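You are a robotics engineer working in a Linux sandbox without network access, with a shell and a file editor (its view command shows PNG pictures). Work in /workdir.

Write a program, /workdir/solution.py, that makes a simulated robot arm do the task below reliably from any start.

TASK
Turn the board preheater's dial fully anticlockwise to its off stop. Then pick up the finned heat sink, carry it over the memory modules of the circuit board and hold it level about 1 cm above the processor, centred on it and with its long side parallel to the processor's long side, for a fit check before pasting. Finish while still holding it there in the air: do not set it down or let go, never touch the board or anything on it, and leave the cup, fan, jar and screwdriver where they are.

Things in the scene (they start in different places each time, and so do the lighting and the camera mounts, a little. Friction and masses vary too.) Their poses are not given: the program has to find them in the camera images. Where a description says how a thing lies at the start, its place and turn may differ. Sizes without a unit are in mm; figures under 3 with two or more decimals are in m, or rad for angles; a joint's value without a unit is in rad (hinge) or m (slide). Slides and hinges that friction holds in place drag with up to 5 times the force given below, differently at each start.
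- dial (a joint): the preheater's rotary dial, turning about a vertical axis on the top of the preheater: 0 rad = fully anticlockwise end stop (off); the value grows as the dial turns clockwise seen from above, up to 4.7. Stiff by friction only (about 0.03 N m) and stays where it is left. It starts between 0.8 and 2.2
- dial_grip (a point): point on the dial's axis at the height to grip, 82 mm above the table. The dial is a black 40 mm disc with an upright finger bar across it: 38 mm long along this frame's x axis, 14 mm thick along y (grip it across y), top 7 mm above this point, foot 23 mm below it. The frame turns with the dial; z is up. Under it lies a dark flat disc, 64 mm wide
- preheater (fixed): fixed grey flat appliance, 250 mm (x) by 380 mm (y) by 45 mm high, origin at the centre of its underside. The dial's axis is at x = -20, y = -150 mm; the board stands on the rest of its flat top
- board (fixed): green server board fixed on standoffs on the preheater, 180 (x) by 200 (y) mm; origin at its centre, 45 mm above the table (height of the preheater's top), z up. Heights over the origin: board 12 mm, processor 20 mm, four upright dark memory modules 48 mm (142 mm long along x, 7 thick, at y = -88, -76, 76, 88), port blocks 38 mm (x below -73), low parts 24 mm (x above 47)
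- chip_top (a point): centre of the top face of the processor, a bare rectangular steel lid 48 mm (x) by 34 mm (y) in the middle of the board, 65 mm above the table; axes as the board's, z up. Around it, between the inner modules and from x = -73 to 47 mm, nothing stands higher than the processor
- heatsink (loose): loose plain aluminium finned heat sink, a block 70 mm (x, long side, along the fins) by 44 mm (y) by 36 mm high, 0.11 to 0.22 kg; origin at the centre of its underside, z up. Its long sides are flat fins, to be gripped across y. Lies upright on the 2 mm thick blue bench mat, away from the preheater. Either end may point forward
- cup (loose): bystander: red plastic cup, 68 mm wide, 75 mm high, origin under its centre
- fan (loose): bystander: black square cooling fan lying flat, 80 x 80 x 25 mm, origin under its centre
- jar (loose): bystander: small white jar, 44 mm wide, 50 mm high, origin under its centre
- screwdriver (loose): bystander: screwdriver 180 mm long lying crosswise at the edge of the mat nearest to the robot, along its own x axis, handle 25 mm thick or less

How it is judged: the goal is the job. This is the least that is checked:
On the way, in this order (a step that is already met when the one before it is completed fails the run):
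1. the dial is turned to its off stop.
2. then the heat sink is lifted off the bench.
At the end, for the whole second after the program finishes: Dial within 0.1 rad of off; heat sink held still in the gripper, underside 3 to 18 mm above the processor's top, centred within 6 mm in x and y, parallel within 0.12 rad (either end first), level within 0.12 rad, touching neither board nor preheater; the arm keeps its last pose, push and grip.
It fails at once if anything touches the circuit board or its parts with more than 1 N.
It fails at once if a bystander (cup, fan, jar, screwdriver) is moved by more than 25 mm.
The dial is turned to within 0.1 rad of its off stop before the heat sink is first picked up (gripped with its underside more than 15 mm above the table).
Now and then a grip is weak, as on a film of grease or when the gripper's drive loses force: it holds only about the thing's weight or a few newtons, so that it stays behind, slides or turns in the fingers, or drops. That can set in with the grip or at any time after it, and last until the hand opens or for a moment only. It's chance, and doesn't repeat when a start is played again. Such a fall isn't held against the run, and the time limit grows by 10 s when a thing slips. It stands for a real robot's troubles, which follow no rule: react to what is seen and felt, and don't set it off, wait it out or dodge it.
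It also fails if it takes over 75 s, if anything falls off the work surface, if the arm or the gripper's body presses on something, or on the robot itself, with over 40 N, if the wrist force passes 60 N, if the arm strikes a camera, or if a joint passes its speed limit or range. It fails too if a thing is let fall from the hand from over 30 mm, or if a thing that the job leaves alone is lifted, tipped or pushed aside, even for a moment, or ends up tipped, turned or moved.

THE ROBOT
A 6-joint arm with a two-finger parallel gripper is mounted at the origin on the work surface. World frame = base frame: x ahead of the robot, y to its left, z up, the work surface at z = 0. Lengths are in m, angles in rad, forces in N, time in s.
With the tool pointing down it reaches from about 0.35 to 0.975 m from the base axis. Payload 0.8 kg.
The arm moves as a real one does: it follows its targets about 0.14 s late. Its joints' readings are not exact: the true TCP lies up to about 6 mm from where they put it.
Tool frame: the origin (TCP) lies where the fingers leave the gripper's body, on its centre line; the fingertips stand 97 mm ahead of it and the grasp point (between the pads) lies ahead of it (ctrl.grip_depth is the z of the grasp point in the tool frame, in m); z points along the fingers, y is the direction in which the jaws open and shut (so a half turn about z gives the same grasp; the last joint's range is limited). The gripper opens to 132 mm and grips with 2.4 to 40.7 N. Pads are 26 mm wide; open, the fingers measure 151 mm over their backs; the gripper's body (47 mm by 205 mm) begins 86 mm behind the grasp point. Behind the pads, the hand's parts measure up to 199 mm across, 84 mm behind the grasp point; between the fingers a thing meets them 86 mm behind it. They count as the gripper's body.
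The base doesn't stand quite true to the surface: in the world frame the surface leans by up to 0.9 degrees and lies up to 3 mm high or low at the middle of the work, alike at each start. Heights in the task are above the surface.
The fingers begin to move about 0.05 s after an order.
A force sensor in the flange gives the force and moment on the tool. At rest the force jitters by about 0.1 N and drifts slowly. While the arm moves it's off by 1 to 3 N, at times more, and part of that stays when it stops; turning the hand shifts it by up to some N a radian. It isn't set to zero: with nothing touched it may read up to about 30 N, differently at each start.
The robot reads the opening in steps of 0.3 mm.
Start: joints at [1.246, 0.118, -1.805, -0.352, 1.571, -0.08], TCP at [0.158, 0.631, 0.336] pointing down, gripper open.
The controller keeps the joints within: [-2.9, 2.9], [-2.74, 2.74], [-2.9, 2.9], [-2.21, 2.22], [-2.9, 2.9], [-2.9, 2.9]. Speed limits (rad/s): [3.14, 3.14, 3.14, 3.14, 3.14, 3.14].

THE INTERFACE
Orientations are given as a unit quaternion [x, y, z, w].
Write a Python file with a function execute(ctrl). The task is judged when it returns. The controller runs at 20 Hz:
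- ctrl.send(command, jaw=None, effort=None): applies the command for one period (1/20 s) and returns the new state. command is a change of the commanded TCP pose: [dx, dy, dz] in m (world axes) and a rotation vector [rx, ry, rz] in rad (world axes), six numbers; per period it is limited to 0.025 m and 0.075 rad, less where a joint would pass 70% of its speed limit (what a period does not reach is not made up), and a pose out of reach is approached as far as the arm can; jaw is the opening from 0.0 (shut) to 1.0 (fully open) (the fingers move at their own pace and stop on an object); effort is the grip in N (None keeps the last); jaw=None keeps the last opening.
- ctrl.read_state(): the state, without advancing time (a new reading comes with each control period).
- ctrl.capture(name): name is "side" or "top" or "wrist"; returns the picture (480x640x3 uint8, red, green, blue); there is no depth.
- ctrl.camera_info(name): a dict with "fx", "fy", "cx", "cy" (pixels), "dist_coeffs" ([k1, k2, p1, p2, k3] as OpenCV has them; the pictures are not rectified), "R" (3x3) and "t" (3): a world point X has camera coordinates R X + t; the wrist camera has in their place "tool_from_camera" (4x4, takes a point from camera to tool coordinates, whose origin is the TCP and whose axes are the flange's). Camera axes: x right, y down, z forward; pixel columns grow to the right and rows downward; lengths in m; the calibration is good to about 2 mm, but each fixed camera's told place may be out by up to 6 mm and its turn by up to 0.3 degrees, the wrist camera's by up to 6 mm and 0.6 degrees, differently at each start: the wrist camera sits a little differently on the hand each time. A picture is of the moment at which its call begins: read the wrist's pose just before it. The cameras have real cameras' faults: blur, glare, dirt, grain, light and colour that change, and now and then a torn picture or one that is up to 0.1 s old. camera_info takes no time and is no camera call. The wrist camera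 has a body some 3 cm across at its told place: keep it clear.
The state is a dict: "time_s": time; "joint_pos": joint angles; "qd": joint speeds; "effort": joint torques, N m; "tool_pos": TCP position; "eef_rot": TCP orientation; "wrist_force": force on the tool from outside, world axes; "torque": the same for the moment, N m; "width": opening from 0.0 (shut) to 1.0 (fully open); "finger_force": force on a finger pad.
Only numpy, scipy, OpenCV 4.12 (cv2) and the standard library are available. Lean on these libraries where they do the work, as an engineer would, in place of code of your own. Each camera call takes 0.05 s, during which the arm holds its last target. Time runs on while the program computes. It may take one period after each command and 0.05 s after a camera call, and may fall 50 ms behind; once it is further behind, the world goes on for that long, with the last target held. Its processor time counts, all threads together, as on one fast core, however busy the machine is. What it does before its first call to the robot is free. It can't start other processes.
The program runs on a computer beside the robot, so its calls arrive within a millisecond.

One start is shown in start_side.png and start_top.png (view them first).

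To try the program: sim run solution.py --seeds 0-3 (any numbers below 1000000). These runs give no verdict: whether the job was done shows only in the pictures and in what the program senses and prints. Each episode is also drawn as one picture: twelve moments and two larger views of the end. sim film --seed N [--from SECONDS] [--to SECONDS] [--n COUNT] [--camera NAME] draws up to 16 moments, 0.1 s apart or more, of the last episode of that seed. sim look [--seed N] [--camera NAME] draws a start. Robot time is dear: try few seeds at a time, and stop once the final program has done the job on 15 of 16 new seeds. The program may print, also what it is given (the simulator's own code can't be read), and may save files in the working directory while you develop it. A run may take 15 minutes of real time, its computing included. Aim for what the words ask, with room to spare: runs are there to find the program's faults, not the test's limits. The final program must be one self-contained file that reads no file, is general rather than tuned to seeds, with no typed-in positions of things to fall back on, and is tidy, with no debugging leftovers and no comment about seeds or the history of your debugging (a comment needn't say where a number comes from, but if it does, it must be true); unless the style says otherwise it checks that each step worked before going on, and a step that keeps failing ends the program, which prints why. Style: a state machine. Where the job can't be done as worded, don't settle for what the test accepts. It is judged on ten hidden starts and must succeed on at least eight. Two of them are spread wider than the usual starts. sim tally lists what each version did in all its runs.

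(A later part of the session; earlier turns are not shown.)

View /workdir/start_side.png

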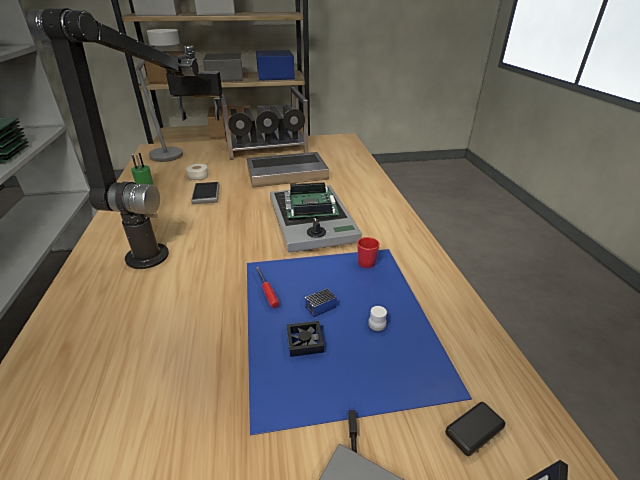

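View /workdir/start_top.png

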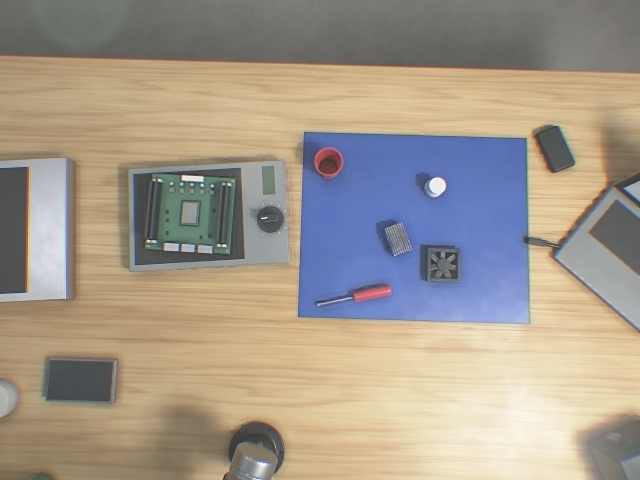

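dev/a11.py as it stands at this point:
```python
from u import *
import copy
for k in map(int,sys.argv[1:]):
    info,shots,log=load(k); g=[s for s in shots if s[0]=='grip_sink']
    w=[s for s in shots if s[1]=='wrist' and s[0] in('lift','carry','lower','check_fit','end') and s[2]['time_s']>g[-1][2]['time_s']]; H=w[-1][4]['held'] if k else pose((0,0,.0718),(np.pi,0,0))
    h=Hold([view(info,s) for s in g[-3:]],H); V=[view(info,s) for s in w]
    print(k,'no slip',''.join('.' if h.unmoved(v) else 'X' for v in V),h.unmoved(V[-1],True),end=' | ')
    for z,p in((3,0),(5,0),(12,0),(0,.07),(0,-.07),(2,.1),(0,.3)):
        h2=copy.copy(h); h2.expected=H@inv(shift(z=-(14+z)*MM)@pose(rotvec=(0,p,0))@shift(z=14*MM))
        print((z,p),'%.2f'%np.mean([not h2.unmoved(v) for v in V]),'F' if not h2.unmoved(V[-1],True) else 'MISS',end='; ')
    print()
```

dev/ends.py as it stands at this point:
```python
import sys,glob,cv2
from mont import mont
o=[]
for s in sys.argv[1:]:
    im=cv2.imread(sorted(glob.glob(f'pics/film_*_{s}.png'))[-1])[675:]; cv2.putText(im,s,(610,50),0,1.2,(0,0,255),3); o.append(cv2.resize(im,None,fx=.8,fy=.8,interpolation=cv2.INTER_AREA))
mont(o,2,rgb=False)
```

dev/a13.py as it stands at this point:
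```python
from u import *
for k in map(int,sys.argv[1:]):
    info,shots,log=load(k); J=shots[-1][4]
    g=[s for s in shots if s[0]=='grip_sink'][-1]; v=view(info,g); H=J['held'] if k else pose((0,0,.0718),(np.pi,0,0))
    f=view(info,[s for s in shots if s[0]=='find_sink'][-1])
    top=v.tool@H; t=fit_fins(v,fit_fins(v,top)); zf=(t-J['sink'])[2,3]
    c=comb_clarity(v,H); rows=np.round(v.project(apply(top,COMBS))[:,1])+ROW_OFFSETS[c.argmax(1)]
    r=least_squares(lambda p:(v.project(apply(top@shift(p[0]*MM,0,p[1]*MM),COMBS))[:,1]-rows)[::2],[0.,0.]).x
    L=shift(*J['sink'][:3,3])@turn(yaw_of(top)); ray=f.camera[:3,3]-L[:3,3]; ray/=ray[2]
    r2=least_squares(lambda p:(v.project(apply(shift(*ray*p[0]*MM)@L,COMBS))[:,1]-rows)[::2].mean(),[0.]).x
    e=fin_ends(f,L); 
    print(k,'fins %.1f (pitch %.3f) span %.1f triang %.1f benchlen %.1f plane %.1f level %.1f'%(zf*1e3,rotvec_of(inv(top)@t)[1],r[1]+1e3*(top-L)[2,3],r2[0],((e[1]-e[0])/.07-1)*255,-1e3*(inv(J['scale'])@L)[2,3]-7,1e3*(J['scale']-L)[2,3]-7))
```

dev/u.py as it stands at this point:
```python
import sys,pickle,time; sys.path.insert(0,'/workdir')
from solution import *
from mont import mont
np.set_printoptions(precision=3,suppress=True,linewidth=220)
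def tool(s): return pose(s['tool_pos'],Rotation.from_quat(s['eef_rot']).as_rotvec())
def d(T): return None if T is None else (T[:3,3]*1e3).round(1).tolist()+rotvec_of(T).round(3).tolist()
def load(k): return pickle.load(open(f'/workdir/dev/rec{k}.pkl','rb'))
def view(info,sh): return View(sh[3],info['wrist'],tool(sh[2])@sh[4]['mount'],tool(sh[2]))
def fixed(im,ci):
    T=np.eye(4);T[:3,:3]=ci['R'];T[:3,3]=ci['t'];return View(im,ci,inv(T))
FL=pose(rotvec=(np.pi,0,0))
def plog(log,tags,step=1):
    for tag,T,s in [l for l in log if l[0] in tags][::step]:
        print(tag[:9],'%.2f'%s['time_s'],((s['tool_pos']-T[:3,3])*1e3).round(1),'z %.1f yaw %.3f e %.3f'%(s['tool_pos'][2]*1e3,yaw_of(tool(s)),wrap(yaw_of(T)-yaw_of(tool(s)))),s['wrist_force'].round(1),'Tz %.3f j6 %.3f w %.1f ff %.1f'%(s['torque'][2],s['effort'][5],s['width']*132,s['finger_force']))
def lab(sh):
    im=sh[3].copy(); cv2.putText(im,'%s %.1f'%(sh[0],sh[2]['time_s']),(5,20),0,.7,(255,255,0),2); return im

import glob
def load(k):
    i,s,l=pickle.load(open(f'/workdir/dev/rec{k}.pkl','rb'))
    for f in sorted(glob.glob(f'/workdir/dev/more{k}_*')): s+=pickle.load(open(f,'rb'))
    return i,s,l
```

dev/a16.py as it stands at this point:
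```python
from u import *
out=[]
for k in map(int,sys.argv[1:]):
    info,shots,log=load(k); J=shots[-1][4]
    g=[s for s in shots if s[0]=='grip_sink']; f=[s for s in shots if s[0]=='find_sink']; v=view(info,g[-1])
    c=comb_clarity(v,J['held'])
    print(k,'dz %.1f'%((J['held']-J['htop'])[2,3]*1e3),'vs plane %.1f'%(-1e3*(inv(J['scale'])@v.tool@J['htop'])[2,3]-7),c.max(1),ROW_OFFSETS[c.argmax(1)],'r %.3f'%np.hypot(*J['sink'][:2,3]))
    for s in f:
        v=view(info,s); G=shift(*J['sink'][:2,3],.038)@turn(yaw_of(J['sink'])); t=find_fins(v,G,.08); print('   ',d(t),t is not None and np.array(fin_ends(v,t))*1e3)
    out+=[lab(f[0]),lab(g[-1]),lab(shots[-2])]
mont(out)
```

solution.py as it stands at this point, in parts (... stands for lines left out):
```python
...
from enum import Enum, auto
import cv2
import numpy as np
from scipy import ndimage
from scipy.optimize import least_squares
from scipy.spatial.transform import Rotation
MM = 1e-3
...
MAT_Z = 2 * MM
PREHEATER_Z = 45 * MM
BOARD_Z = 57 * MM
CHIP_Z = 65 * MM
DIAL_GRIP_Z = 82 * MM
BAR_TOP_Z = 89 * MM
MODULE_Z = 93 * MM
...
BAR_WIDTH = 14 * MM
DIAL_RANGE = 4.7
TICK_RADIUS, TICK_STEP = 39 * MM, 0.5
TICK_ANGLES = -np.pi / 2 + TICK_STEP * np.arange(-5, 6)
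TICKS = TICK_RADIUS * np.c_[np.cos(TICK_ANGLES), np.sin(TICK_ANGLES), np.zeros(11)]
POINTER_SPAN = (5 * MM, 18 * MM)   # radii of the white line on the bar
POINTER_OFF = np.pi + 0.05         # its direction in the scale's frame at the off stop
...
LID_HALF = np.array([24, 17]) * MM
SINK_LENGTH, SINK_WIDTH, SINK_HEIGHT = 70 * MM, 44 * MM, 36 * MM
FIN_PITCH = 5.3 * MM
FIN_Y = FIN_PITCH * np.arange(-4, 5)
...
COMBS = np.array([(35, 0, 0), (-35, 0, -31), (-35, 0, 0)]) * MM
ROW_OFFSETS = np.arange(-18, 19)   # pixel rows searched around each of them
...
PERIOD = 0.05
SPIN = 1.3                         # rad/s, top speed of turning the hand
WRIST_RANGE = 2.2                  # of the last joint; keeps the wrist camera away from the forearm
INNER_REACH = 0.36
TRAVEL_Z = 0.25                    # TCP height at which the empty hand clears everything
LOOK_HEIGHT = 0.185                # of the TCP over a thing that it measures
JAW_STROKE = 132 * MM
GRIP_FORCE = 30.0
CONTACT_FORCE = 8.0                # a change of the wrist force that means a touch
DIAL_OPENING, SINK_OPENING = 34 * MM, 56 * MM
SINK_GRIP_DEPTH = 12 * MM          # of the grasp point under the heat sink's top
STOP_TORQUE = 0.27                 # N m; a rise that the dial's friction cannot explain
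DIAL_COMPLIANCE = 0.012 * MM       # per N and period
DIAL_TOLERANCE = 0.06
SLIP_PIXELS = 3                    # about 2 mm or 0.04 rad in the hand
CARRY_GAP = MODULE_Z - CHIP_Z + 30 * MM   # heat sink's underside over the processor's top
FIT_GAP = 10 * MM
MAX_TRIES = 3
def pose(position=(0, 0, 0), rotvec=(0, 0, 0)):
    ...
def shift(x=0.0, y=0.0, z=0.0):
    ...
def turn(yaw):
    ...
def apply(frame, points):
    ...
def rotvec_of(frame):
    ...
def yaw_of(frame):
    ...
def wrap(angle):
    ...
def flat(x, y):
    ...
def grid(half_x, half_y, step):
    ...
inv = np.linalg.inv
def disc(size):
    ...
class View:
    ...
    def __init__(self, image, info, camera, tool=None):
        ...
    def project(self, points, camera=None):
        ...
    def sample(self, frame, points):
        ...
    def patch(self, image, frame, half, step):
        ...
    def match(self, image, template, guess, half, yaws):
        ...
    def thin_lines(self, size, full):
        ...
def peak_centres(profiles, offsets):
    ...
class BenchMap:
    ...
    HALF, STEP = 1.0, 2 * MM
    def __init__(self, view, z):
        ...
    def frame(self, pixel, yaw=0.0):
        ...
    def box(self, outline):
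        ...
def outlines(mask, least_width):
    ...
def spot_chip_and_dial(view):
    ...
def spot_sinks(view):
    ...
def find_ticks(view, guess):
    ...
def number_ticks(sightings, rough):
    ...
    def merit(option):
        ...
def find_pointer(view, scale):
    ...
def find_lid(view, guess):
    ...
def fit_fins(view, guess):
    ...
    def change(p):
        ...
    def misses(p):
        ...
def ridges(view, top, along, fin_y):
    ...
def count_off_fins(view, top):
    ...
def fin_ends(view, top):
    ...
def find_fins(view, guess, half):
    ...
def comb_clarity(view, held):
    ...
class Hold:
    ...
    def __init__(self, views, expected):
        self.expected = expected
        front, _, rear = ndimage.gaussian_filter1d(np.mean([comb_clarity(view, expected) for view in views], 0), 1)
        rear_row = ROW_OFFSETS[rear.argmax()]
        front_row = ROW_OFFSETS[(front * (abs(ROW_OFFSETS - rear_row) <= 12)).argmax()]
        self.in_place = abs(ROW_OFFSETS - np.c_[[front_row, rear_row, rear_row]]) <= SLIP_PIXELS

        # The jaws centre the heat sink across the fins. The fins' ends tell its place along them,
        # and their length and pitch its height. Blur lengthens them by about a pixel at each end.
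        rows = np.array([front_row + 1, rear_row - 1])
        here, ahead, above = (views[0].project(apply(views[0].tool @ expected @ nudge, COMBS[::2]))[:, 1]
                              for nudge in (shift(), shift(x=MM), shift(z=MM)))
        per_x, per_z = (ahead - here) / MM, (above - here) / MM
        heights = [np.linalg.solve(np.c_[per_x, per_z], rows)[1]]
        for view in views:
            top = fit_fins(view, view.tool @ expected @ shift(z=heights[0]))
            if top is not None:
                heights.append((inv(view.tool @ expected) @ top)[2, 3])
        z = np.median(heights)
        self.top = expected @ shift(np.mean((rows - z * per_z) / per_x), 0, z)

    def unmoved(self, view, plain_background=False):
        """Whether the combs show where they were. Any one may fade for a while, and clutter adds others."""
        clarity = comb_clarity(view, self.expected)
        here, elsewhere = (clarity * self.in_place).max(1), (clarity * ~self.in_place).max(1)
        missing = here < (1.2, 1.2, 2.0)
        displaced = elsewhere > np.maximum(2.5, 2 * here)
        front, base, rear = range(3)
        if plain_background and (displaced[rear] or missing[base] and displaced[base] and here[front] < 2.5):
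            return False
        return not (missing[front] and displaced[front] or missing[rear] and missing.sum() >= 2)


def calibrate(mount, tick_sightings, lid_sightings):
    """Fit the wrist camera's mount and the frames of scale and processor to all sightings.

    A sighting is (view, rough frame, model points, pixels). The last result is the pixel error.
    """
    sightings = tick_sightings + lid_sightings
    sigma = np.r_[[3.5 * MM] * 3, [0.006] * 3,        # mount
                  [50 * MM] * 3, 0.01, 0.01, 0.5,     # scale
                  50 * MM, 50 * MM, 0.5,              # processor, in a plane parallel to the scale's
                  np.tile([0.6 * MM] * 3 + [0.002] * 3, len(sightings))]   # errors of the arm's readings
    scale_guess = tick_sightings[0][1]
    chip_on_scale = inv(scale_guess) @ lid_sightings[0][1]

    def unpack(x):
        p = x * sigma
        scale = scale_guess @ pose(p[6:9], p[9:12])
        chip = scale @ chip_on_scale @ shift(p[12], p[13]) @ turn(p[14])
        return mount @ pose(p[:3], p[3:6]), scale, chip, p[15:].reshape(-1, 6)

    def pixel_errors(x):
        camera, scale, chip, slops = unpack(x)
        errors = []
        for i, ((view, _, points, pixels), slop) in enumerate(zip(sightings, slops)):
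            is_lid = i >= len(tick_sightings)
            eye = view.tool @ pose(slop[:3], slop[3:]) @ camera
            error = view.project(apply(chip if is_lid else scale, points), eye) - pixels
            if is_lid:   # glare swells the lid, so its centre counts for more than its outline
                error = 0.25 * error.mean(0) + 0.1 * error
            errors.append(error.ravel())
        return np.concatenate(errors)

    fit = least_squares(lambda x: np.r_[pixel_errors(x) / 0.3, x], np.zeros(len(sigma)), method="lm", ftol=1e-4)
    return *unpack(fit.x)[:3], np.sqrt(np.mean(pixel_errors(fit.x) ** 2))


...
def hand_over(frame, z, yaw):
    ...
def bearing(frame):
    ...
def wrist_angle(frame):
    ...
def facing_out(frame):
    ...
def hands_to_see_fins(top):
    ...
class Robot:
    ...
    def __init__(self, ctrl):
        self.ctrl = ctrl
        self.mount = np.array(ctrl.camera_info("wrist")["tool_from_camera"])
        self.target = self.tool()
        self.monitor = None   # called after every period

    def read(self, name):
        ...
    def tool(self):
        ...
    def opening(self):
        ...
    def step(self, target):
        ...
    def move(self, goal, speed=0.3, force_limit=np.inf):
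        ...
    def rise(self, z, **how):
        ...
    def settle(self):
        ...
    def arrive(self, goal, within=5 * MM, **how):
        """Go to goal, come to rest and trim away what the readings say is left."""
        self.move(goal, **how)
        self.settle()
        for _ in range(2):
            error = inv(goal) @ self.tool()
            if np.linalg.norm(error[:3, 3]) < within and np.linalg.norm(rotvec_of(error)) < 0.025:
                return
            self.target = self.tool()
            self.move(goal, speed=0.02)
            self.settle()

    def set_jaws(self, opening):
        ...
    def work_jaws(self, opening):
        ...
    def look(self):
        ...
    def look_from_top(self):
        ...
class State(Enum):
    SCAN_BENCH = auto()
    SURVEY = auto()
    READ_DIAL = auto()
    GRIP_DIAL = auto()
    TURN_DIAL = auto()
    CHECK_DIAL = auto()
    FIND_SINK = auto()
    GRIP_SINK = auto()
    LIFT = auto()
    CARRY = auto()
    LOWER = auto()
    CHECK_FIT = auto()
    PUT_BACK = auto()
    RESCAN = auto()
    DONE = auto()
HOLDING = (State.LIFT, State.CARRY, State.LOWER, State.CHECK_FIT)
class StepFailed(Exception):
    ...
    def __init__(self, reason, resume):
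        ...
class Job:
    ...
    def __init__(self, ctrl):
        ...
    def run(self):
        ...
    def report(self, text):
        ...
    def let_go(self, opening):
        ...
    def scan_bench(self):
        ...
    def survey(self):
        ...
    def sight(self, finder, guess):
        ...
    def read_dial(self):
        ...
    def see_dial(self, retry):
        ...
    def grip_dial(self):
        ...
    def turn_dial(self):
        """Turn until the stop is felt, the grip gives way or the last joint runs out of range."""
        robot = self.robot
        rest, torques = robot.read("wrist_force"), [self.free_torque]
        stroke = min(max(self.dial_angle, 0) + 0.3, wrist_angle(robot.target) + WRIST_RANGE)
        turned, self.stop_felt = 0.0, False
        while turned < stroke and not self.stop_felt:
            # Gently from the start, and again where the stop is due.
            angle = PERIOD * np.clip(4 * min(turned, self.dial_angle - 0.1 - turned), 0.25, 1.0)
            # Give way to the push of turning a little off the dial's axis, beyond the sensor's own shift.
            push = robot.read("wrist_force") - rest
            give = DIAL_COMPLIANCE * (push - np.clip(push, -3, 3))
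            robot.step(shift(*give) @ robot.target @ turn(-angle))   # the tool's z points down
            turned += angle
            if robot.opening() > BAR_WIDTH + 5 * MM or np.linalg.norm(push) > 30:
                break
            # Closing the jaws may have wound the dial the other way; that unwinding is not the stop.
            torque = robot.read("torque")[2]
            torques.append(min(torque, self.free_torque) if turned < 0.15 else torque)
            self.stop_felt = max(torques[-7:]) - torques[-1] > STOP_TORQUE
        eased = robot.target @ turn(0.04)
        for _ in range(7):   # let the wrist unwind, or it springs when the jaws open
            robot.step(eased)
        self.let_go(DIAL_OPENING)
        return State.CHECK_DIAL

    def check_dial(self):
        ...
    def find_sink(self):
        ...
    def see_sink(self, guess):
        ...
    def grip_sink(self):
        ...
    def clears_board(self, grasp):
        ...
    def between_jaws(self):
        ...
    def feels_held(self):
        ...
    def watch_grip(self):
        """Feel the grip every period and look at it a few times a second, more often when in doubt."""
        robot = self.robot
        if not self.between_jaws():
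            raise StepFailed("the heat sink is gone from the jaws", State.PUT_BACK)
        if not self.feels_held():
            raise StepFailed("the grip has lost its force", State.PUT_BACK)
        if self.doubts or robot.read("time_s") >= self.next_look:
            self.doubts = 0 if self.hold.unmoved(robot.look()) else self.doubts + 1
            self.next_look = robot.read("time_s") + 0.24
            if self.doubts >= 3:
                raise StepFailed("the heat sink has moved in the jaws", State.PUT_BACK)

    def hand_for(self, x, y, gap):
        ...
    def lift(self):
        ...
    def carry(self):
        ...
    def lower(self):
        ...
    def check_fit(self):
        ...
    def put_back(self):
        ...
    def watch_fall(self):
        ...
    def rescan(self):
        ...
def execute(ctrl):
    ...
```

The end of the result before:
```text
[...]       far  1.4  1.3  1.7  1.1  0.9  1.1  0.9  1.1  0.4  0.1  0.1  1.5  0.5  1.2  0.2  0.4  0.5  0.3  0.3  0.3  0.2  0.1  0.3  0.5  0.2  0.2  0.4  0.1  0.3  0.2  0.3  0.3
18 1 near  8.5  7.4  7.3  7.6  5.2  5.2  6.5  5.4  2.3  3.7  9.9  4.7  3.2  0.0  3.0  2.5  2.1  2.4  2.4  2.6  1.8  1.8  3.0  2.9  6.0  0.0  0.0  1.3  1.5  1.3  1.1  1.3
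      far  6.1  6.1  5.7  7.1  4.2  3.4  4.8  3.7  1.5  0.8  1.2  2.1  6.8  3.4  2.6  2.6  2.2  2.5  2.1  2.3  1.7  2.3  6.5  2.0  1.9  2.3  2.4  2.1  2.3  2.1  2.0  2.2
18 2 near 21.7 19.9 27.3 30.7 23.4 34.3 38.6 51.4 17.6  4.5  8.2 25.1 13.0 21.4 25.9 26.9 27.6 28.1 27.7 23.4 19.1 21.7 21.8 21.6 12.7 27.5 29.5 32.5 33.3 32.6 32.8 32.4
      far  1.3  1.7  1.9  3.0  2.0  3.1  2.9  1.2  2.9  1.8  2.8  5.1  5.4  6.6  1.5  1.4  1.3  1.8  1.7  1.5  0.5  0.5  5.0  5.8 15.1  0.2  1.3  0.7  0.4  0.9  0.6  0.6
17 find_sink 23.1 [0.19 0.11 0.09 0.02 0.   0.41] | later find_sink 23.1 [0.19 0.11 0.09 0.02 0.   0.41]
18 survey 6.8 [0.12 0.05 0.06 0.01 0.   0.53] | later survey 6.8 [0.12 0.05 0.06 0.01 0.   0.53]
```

```bash
cd /workdir; python3 - <<'E'
s=open('solution.py').read()
a=s.index("        displaced = elsewhere"); b=s.index("def calibrate(")
s=s[:a]+'''        displaced = elsewhere > np.maximum(2.5, 2 * here)
        front, rear = 0, 2
        if missing[front] and displaced[front] or plain_background and displaced[rear]:
            return False
        return not (missing[rear] and missing.sum() >= 2 and (here.max() < 2 or displaced.sum() >= 2))


'''+s[b:]
for a,b in [("""        eased = robot.target @ turn(0.04)
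        for _ in range(7):   # let the wrist unwind, or it springs when the jaws open
            robot.step(eased)
""","""        # Unwind the wrist, or it springs when the jaws open.
        for angle in [0.04] + [0.008] * 12:
            robot.step(robot.target @ turn(angle))
            if max(torques[-7:]) - robot.read("torque")[2] < STOP_TORQUE / 2:
                break
"""),("self.doubts >= 3","self.doubts >= 4")]:
    assert s.count(a)==1,a; s=s.replace(a,b)
open('solution.py','w').write(s)
E
python3 dev/a11.py 0 2 3 4 5 6 7 8 9 10 11 12 13 14 15 16 17 18
```

```text
0 no slip ...................... True | (3, 0) 0.82 F; (5, 0) 0.95 F; (12, 0) 1.00 F; (0, 0.07) 0.73 F; (0, -0.07) 0.95 F; (2, 0.1) 0.68 F; (0, 0.3) 0.64 F; 
2 no slip ................... True | (3, 0) 0.84 F; (5, 0) 0.95 F; (12, 0) 1.00 F; (0, 0.07) 0.84 F; (0, -0.07) 0.89 F; (2, 0.1) 0.89 F; (0, 0.3) 0.95 F; 
3 no slip ..................... True | (3, 0) 0.95 F; (5, 0) 1.00 F; (12, 0) 1.00 F; (0, 0.07) 1.00 F; (0, -0.07) 0.86 F; (2, 0.1) 1.00 F; (0, 0.3) 0.76 F; 
4 no slip ................................... True | (3, 0) 0.69 F; (5, 0) 0.86 F; (12, 0) 1.00 F; (0, 0.07) 0.43 MISS; (0, -0.07) 0.40 MISS; (2, 0.1) 1.00 F; (0, 0.3) 0.89 F; 
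5 no slip .........X...................... True | (3, 0) 0.97 F; (5, 0) 0.97 F; (12, 0) 0.84 F; (0, 0.07) 0.56 MISS; (0, -0.07) 0.59 MISS; (2, 0.1) 0.56 MISS; (0, 0.3) 0.69 F; 
6 no slip ................................. True | (3, 0) 0.48 F; (5, 0) 0.97 F; (12, 0) 0.97 F; (0, 0.07) 0.55 MISS; (0, -0.07) 0.55 MISS; (2, 0.1) 0.73 F; (0, 0.3) 0.91 F; 
7 no slip ........................... True | (3, 0) 0.67 F; (5, 0) 0.85 F; (12, 0) 0.85 F; (0, 0.07) 0.93 F; (0, -0.07) 0.78 MISS; (2, 0.1) 0.78 MISS; (0, 0.3) 0.74 MISS; 
8 no slip ................................... True | (3, 0) 0.94 F; (5, 0) 1.00 F; (12, 0) 0.97 F; (0, 0.07) 0.89 F; (0, -0.07) 0.77 F; (2, 0.1) 0.86 F; (0, 0.3) 0.77 F; 
9 no slip ................................... True | (3, 0) 0.46 F; (5, 0) 1.00 F; (12, 0) 1.00 F; (0, 0.07) 1.00 F; (0, -0.07) 1.00 F; (2, 0.1) 0.97 F; (0, 0.3) 0.80 MISS; 
10 no slip ................................... True | (3, 0) 0.80 F; (5, 0) 0.94 F; (12, 0) 0.94 F; (0, 0.07) 0.91 F; (0, -0.07) 0.60 MISS; (2, 0.1) 0.74 F; (0, 0.3) 0.77 F; 
11 no slip ................................. True | (3, 0) 0.91 F; (5, 0) 0.94 F; (12, 0) 0.91 F; (0, 0.07) 0.67 MISS; (0, -0.07) 0.94 F; (2, 0.1) 0.67 MISS; (0, 0.3) 0.70 F; 
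12 no slip ................................. True | (3, 0) 0.03 F; (5, 0) 1.00 F; (12, 0) 1.00 F; (0, 0.07) 1.00 F; (0, -0.07) 1.00 F; (2, 0.1) 1.00 F; (0, 0.3) 0.58 F; 
13 no slip ................................ True | (3, 0) 0.41 F; (5, 0) 1.00 F; (12, 0) 1.00 F; (0, 0.07) 1.00 F; (0, -0.07) 1.00 F; (2, 0.1) 1.00 F; (0, 0.3) 0.50 F; 
14 no slip ............................... True | (3, 0) 0.39 F; (5, 0) 1.00 F; (12, 0) 0.97 F; (0, 0.07) 1.00 F; (0, -0.07) 1.00 F; (2, 0.1) 1.00 F; (0, 0.3) 0.81 F; 
15 no slip ...........X........................ True | (3, 0) 0.33 F; (5, 0) 1.00 F; (12, 0) 1.00 F; (0, 0.07) 1.00 F; (0, -0.07) 0.97 F; (2, 0.1) 0.97 F; (0, 0.3) 0.86 F; 
16 no slip .................................. True | (3, 0) 0.26 F; (5, 0) 0.91 F; (12, 0) 1.00 F; (0, 0.07) 0.88 F; (0, -0.07) 0.97 F; (2, 0.1) 0.91 F; (0, 0.3) 0.82 F; 
17 no slip .................................. True | (3, 0) 0.47 F; (5, 0) 1.00 F; (12, 0) 0.97 F; (0, 0.07) 0.85 F; (0, -0.07) 0.79 F; (2, 0.1) 0.68 MISS; (0, 0.3) 0.82 F; 
18 no slip ................................. True | (3, 0) 0.88 F; (5, 0) 0.94 F; (12, 0) 0.76 F; (0, 0.07) 0.61 MISS; (0, -0.07) 0.61 MISS; (2, 0.1) 0.61 MISS; (0, 0.3) 0.88 F;
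```

```bash
cd /workdir; md5sum solution.py; sim run solution.py --seeds 300-303 | grep -v drawn; sim run solution.py --seeds 304-307 | grep -v drawn; python3 dev/ends.py $(seq 300 307)
```

View /workdir/dev/m.png

```text
d67e01a52ec94e887914cb41ac8aa22c  solution.py
seed 300: ran (54.13 s, 0.58 s of it while the program computed)
  peaks (forces smoothed over 0.04 s; joint_speed as a share of its limit): {'wrist_N': 6.52, 'joint_speed': 0.48}
  printed:
    [ 31.2 s] dial turned from 0.81 to 0.02 rad, stop felt
    [ 39.6 s] GRIP_SINK failed: the jaws have no firm grip across the heat sink
    [ 52.8 s] heat sink 10.1 mm over the processor, 0.5 mm off centre, 0.001 rad askew
seed 301: ran (43.36 s, 0.66 s of it while the program computed)
  peaks (forces smoothed over 0.04 s; joint_speed as a share of its limit): {'wrist_N': 7.27, 'joint_speed': 0.42}
  printed:
    [ 20.5 s] dial turned from 1.66 to 0.01 rad, stop felt
    [ 28.2 s] GRIP_SINK failed: the jaws have no firm grip across the heat sink
    [ 42.1 s] heat sink 10.0 mm over the processor, 0.3 mm off centre, 0.002 rad askew
seed 302: ran (36.15 s, 0.55 s of it while the program computed)
  peaks (forces smoothed over 0.04 s; joint_speed as a share of its limit): {'wrist_N': 3.74, 'joint_speed': 0.46}
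  printed:
    [ 20.0 s] dial turned from 1.39 to 0.01 rad, stop felt
    [ 34.9 s] heat sink 9.9 mm over the processor, 0.5 mm off centre, 0.001 rad askew
seed 303: ran (37.32 s, 0.52 s of it while the program computed)
  peaks (forces smoothed over 0.04 s; joint_speed as a share of its limit): {'wrist_N': 5.47, 'joint_speed': 0.43}
  printed:
    [ 20.5 s] dial turned from 0.84 to -0.01 rad, stop felt
    [ 36.0 s] heat sink 10.4 mm over the processor, 0.3 mm off centre, 0.001 rad askew
4 run
seed 304: ran (47.24 s, 0.64 s of it while the program computed)
  peaks (forces smoothed over 0.04 s; joint_speed as a share of its limit): {'wrist_N': 6.28, 'joint_speed': 0.45}
  printed:
    [ 20.9 s] dial turned from 1.45 to 0.00 rad, stop felt
    [ 30.1 s] GRIP_SINK failed: the heat sink does not sit in the jaws as planned
    [ 45.9 s] heat sink 10.7 mm over the processor, 0.5 mm off centre, 0.002 rad askew
seed 305: ran (38.33 s, 0.47 s of it while the program computed)
  peaks (forces smoothed over 0.04 s; joint_speed as a share of its limit): {'wrist_N': 9.5, 'joint_speed': 0.41}
  printed:
    [ 21.5 s] dial turned from 1.28 to 0.01 rad, stop felt
    [ 37.0 s] heat sink 10.3 mm over the processor, 1.2 mm off centre, 0.004 rad askew
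seed 306: ran (40.85 s, 0.5 s of it while the program computed)
  peaks (forces smoothed over 0.04 s; joint_speed as a share of its limit): {'wrist_N': 6.74, 'joint_speed': 0.43}
  printed:
    [ 20.0 s] dial turned from 1.58 to -0.01 rad, stop felt
    [ 37.9 s] CHECK_FIT failed: heat sink 7.9 mm over the processor, 2.2 mm off centre, 0.005 rad askew
    [ 39.5 s] heat sink 11.8 mm over the processor, 1.9 mm off centre, 0.004 rad askew
seed 307: ran (40.61 s, 0.51 s of it while the program computed)
  peaks (forces smoothed over 0.04 s; joint_speed as a share of its limit): {'wrist_N': 4.2, 'joint_speed': 0.46}
  printed:
    [ 20.3 s] dial turned from 1.11 to 0.00 rad, stop felt
    [ 39.3 s] heat sink 10.3 mm over the processor, 0.6 mm off centre, 0.001 rad askew
4 run
```

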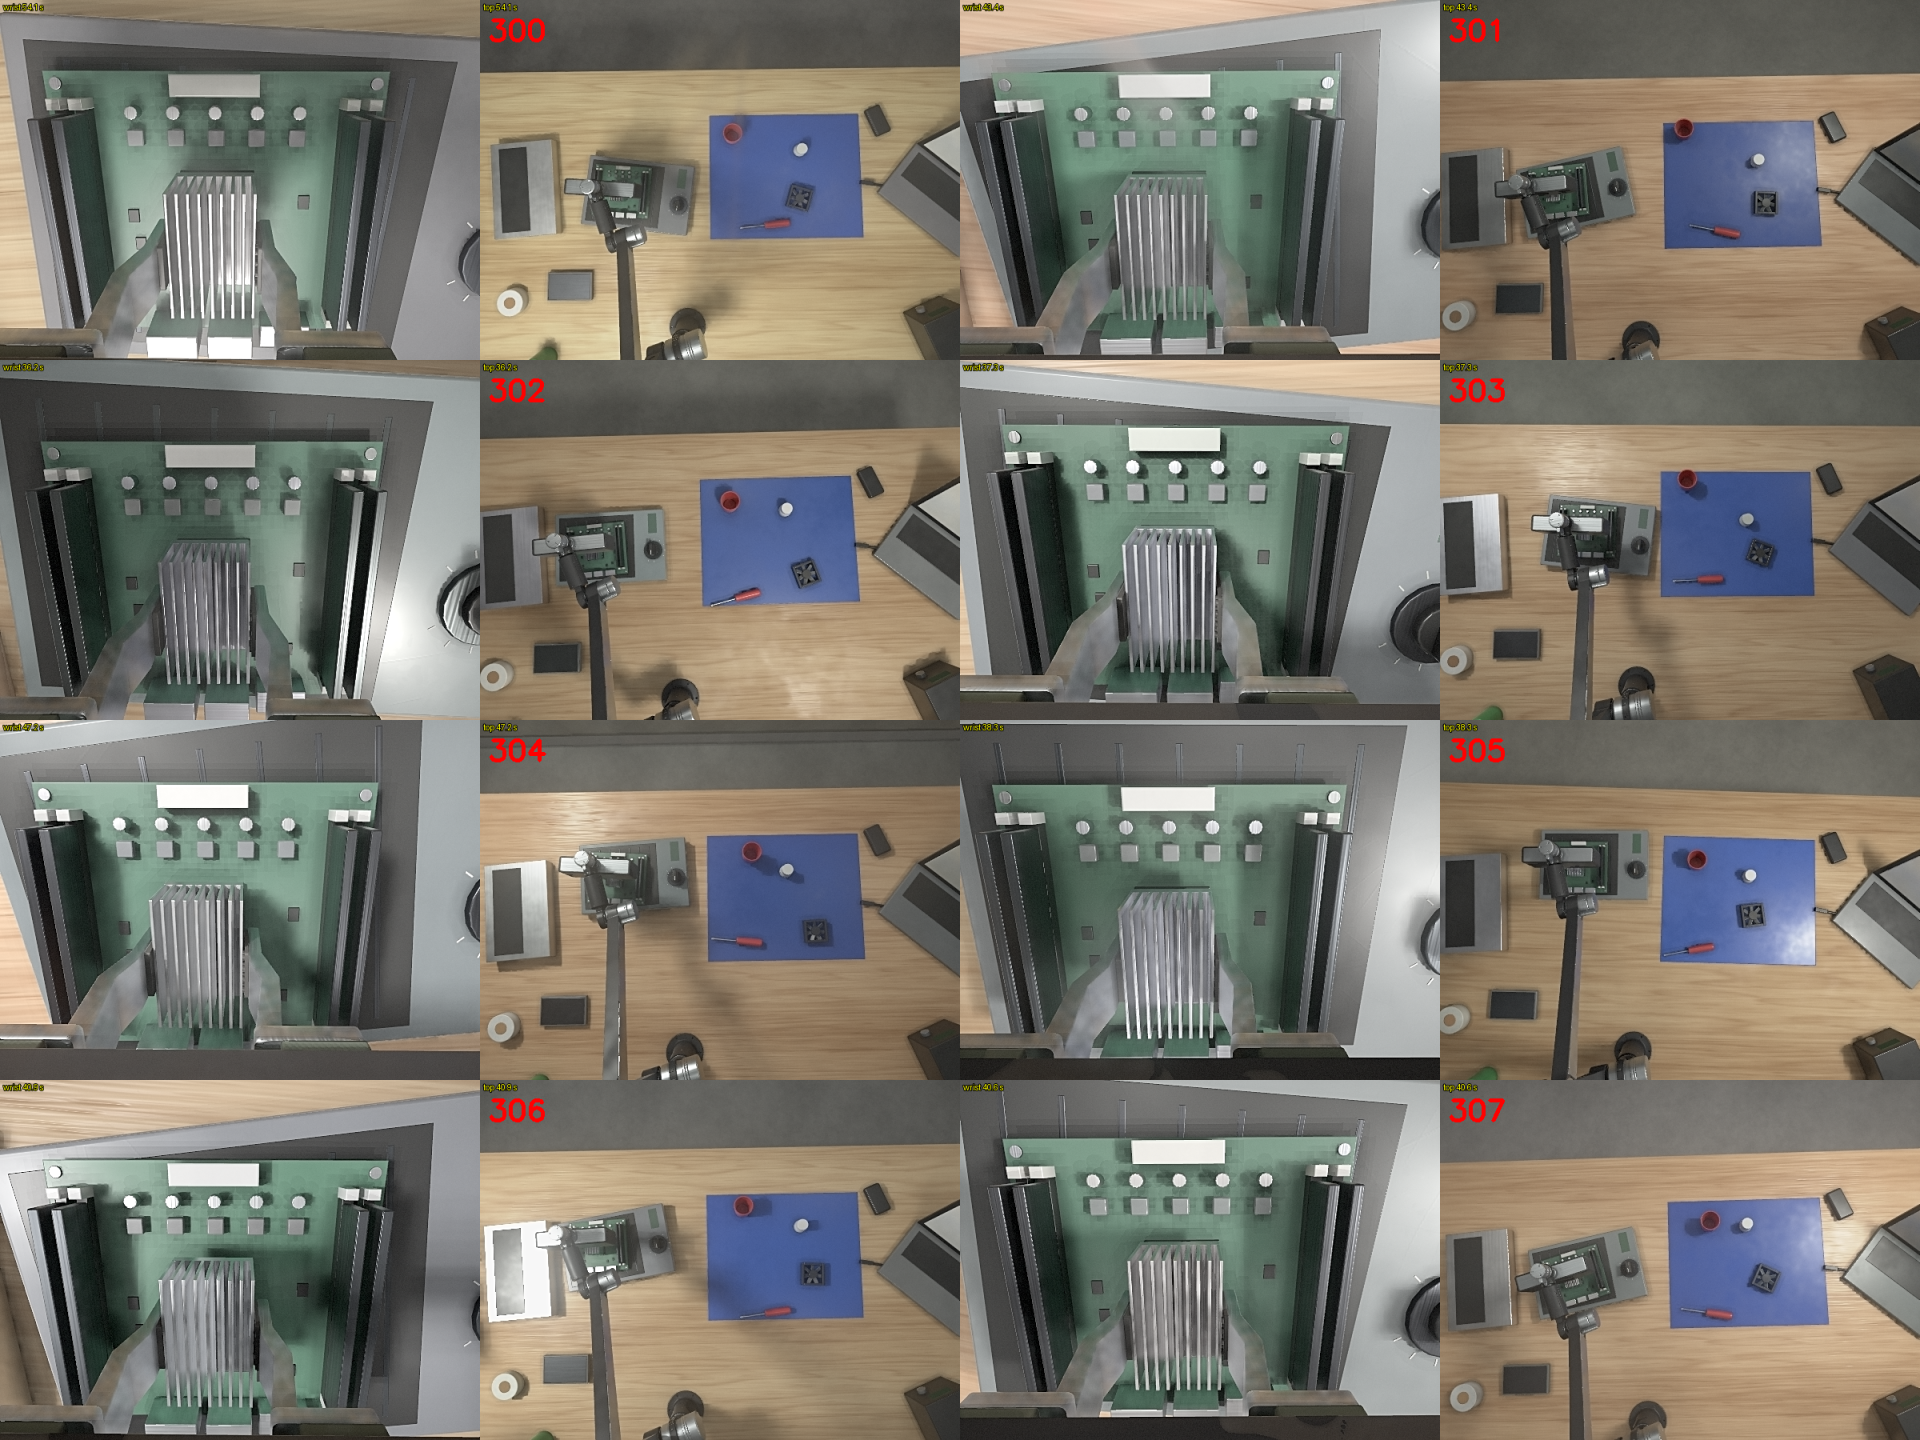

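```bash
cd /workdir; A=$(sim film --seed 304 --from 23 --to 38 --n 12 --camera wrist | grep -o '/workdir.*png'); cp $A dev/fa.png; cat solution.py dev/tail.py > dev/run.py; sim run dev/run.py --seeds 304; python3 dev/a16.py 19; python3 dev/a13.py 19 17 18; cat > dev/a21.py <<'E'
from u import *
info,shots,log=load(19); g=[s for s in shots if s[0]=='grip_sink']; H=shots[-1][4]['held']
for s in g: c=comb_clarity(view(info,s),H); print([[(int(ROW_OFFSETS[i]),round(float(e[i]),1)) for i in np.flatnonzero(e>1)] for e in c])
E
python3 dev/a21.py
```

View /workdir/dev/m.png

View /workdir/dev/fa.png

```text
seed 304: ran (46.56 s, 0.56 s of it while the program computed)
  peaks (forces smoothed over 0.04 s; joint_speed as a share of its limit): {'wrist_N': 6.16, 'joint_speed': 0.45}
  printed:
    [ 20.9 s] dial turned from 1.45 to 0.00 rad, stop felt
    [ 29.9 s] GRIP_SINK failed: the heat sink does not sit in the jaws as planned
    [ 45.1 s] heat sink 10.6 mm over the processor, 0.3 mm off centre, 0.001 rad askew
    rec 19
seed 304 drawn, picture: /workdir/pics/film_40_304.png
1 run
19 dz 0.3 vs plane 2.4 [25.115  7.265  2.973] [-2  5  2] r 0.526
    [386.0, -354.1, 35.8, -0.013, -0.007, -2.131] [-36.5  36.5]
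    [386.0, -354.1, 35.8, -0.014, -0.008, -2.131] [-36.5  36.5]
    [387.6, -355.1, 35.7, -0.034, -0.019, -2.136] [-36.5   36.75]
    [387.6, -355.1, 35.7, -0.034, -0.019, -2.136] [-36.5   36.75]
19 fins 0.3 (pitch 0.000) span 3.0 triang 0.3 benchlen 10.9 plane 2.8 level 3.0
[[(-3, 23.9)], [(3, 12.2), (11, 1.1)], [(-16, 2.5), (-1, 2.4)]]
[[(-3, 24.6)], [(3, 10.6)], [(-16, 2.5), (-1, 2.7)]]
[[(-3, 24.1)], [(3, 11.6)], [(-16, 2.4), (-1, 2.7)]]
[[(-2, 24.7)], [(-17, 1.2), (-3, 1.5), (5, 7.5), (13, 2.4)], [(-11, 2.0), (2, 2.8)]]
[[(-11, 1.1), (-2, 26.4)], [(-16, 1.2), (-2, 1.5), (5, 6.7), (13, 2.0)], [(-11, 2.1), (2, 2.9)]]
[[(-2, 25.1)], [(-16, 1.3), (-3, 1.6), (5, 7.3), (13, 2.0)], [(-11, 2.1), (2, 3.0)]]
Traceback (most recent call last):
  File "/workdir/dev/a13.py", line 6, in <module>
    top=v.tool@H; t=fit_fins(v,fit_fins(v,top)); zf=(t-J['sink'])[2,3]
                    ~~~~~~~~^^^^^^^^^^^^^^^^^^^
  File "/workdir/solution.py", line 342, in fit_fins
    profiles = sum(view.sample(guess @ shift(d), points) for d in (-MM, 0, MM)) / 3
               ~~~^^^^^^^^^^^^^^^^^^^^^^^^^^^^^^^^^^^^^^^^^^^^^^^^^^^^^^^^^^^^^
  File "/workdir/solution.py", line 342, in <genexpr>
    profiles = sum(view.sample(guess @ shift(d), points) for d in (-MM, 0, MM)) / 3
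                               ~~~~~~^~~~~~~~~~
ValueError: matmul: Input operand 0 does not have enough dimensions (has 0, gufunc core with signature (n?,k),(k,m?)->(n?,m?) requires 1)
```

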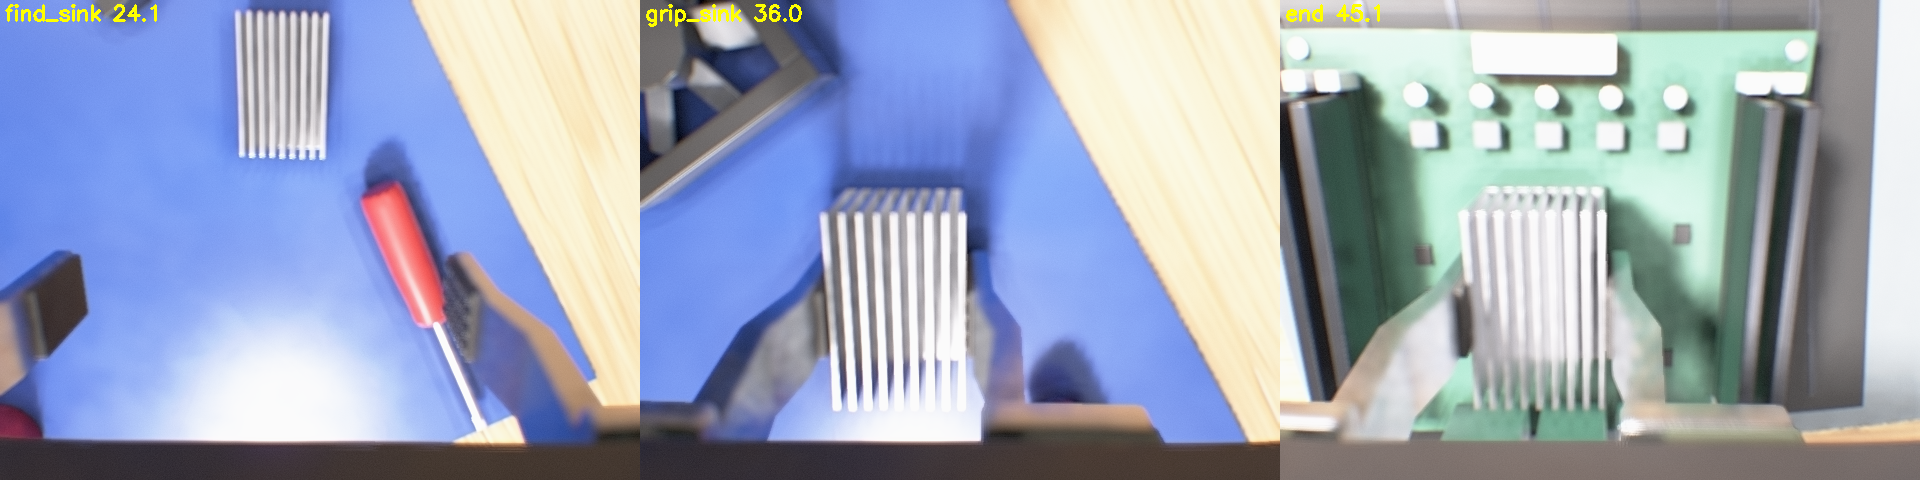

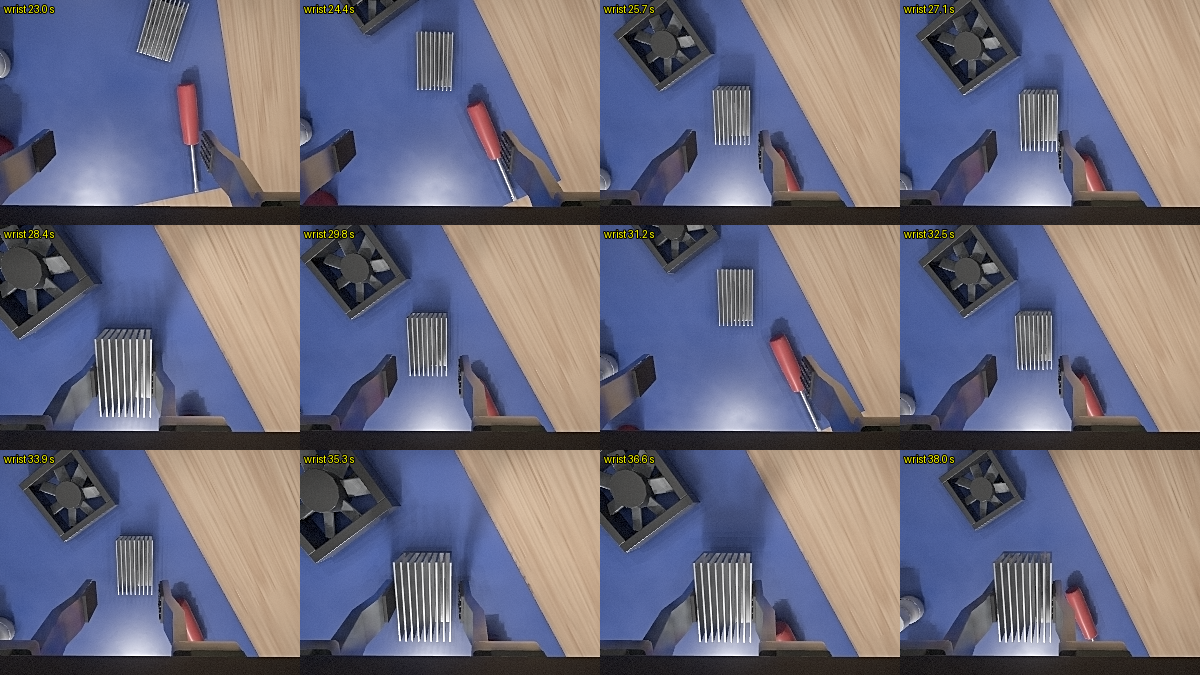

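```bash
cd /workdir; python3 - <<'E'
s=open('solution.py').read()
a=s.index("        front, _, rear = ndimage"); b=s.index("        self.in_place =")
s=s[:a]+'''        # The combs are picked together, about as far apart as expected, as glare may hide any one.
        clarity = np.sqrt(np.mean([comb_clarity(view, expected) for view in views], axis=0))
        front, _, rear = ndimage.gaussian_filter1d(clarity, 0.7)
        base = ndimage.gaussian_filter1d(clarity[1], 2.5)
        stretch = ROW_OFFSETS - ROW_OFFSETS[:, None]
        merit = front[:, None] + base + rear - ((stretch - 2) / 10) ** 2
        front_row, rear_row = ROW_OFFSETS[list(np.unravel_index(merit.argmax(), merit.shape))]
'''+s[b:]
for a,b in [("            self.target = self.tool()\n            self.move(goal, speed=0.02)","            # Only part of it, or the play in the joints makes the hand hunt.\n            self.target = goal @ pose(0.6 * error[:3, 3], 0.6 * rotvec_of(error))\n            self.move(goal, speed=0.02)")]:
    assert s.count(a)==1,a; s=s.replace(a,b)
open('solution.py','w').write(s)
E
cat > dev/a22.py <<'E'
from u import *
for k in [0]+list(range(2,20)):
    info,shots,log=load(k); J=shots[-1][4]; g=[s for s in shots if s[0]=='grip_sink']; H=J['held'] if k else pose((0,0,.0718),(np.pi,0,0))
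    for G in ([g[-3:],g[:3]] if k==19 else [g[-3:]]):
        V=[view(info,s) for s in G]; h=Hold(V,H); print(k,[float(ROW_OFFSETS[r].mean()) for r in h.in_place[::2]],((inv(H)@h.top)[:3,3]*1e3).round(1),'vs plane %.1f'%(-1e3*(inv(J['scale'])@V[0].tool@h.top)[2,3]-7))
E
python3 dev/a22.py; python3 dev/a11.py 0 $(seq 2 19) | cut -d'|' -f1
```

```text
0 [1.0, 6.0] [0.5 0.  3. ] vs plane 1.6
2 [-1.0, 6.0] [1.4 0.  4. ] vs plane 2.0
3 [4.0, 9.0] [-0.6  0.   3.1] vs plane 1.2
4 [-2.0, 4.0] [ 0.7 -0.   2. ] vs plane 3.7
5 [2.0, 4.0] [0. 0. 2.] vs plane -0.2
6 [-1.0, 4.0] [0.8 0.  2.3] vs plane 1.1
7 [2.0, 6.0] [0.2 0.  2.9] vs plane 2.6
8 [1.0, 4.0] [0.1 0.  1.7] vs plane 2.0
9 [-3.0, 9.0] [2.4 0.  6.4] vs plane -0.9
10 [2.0, 6.0] [0.4 0.  3.2] vs plane 2.0
11 [3.0, 7.0] [-0.7  0.   2. ] vs plane 2.5
12 [-5.0, 2.0] [2.  0.  2.6] vs plane -1.5
13 [-1.0, 5.0] [1.2 0.  3.5] vs plane 1.4
14 [2.0, 6.0] [0.2 0.  2.9] vs plane 2.4
15 [-1.0, 0.0] [-0.3  0.  -0.9] vs plane 3.1
16 [-1.0, 1.0] [0.3 0.  0.5] vs plane 1.3
17 [-1.0, 1.0] [0. 0. 0.] vs plane 2.3
18 [2.0, 7.0] [-0.   0.   2.9] vs plane 1.3
19 [-2.0, 2.0] [0.1 0.  0.3] vs plane 2.4
19 [-3.0, -1.0] [-0.3  0.  -1.8] vs plane 2.4
0 no slip ...................... True 
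2 no slip ................... True 
3 no slip ..................... True 
4 no slip ................................... True 
5 no slip .........X...................... True 
6 no slip ................................. True 
7 no slip ........................... True 
8 no slip ................................... True 
9 no slip ................................... True 
10 no slip ................................... True 
11 no slip ................................. True 
12 no slip ................................. True 
13 no slip ................................ True 
14 no slip ............................... True 
15 no slip ...........X........................ True 
16 no slip .................................. True 
17 no slip .................................. True 
18 no slip ................................. True 
19 no slip .................................... True
```

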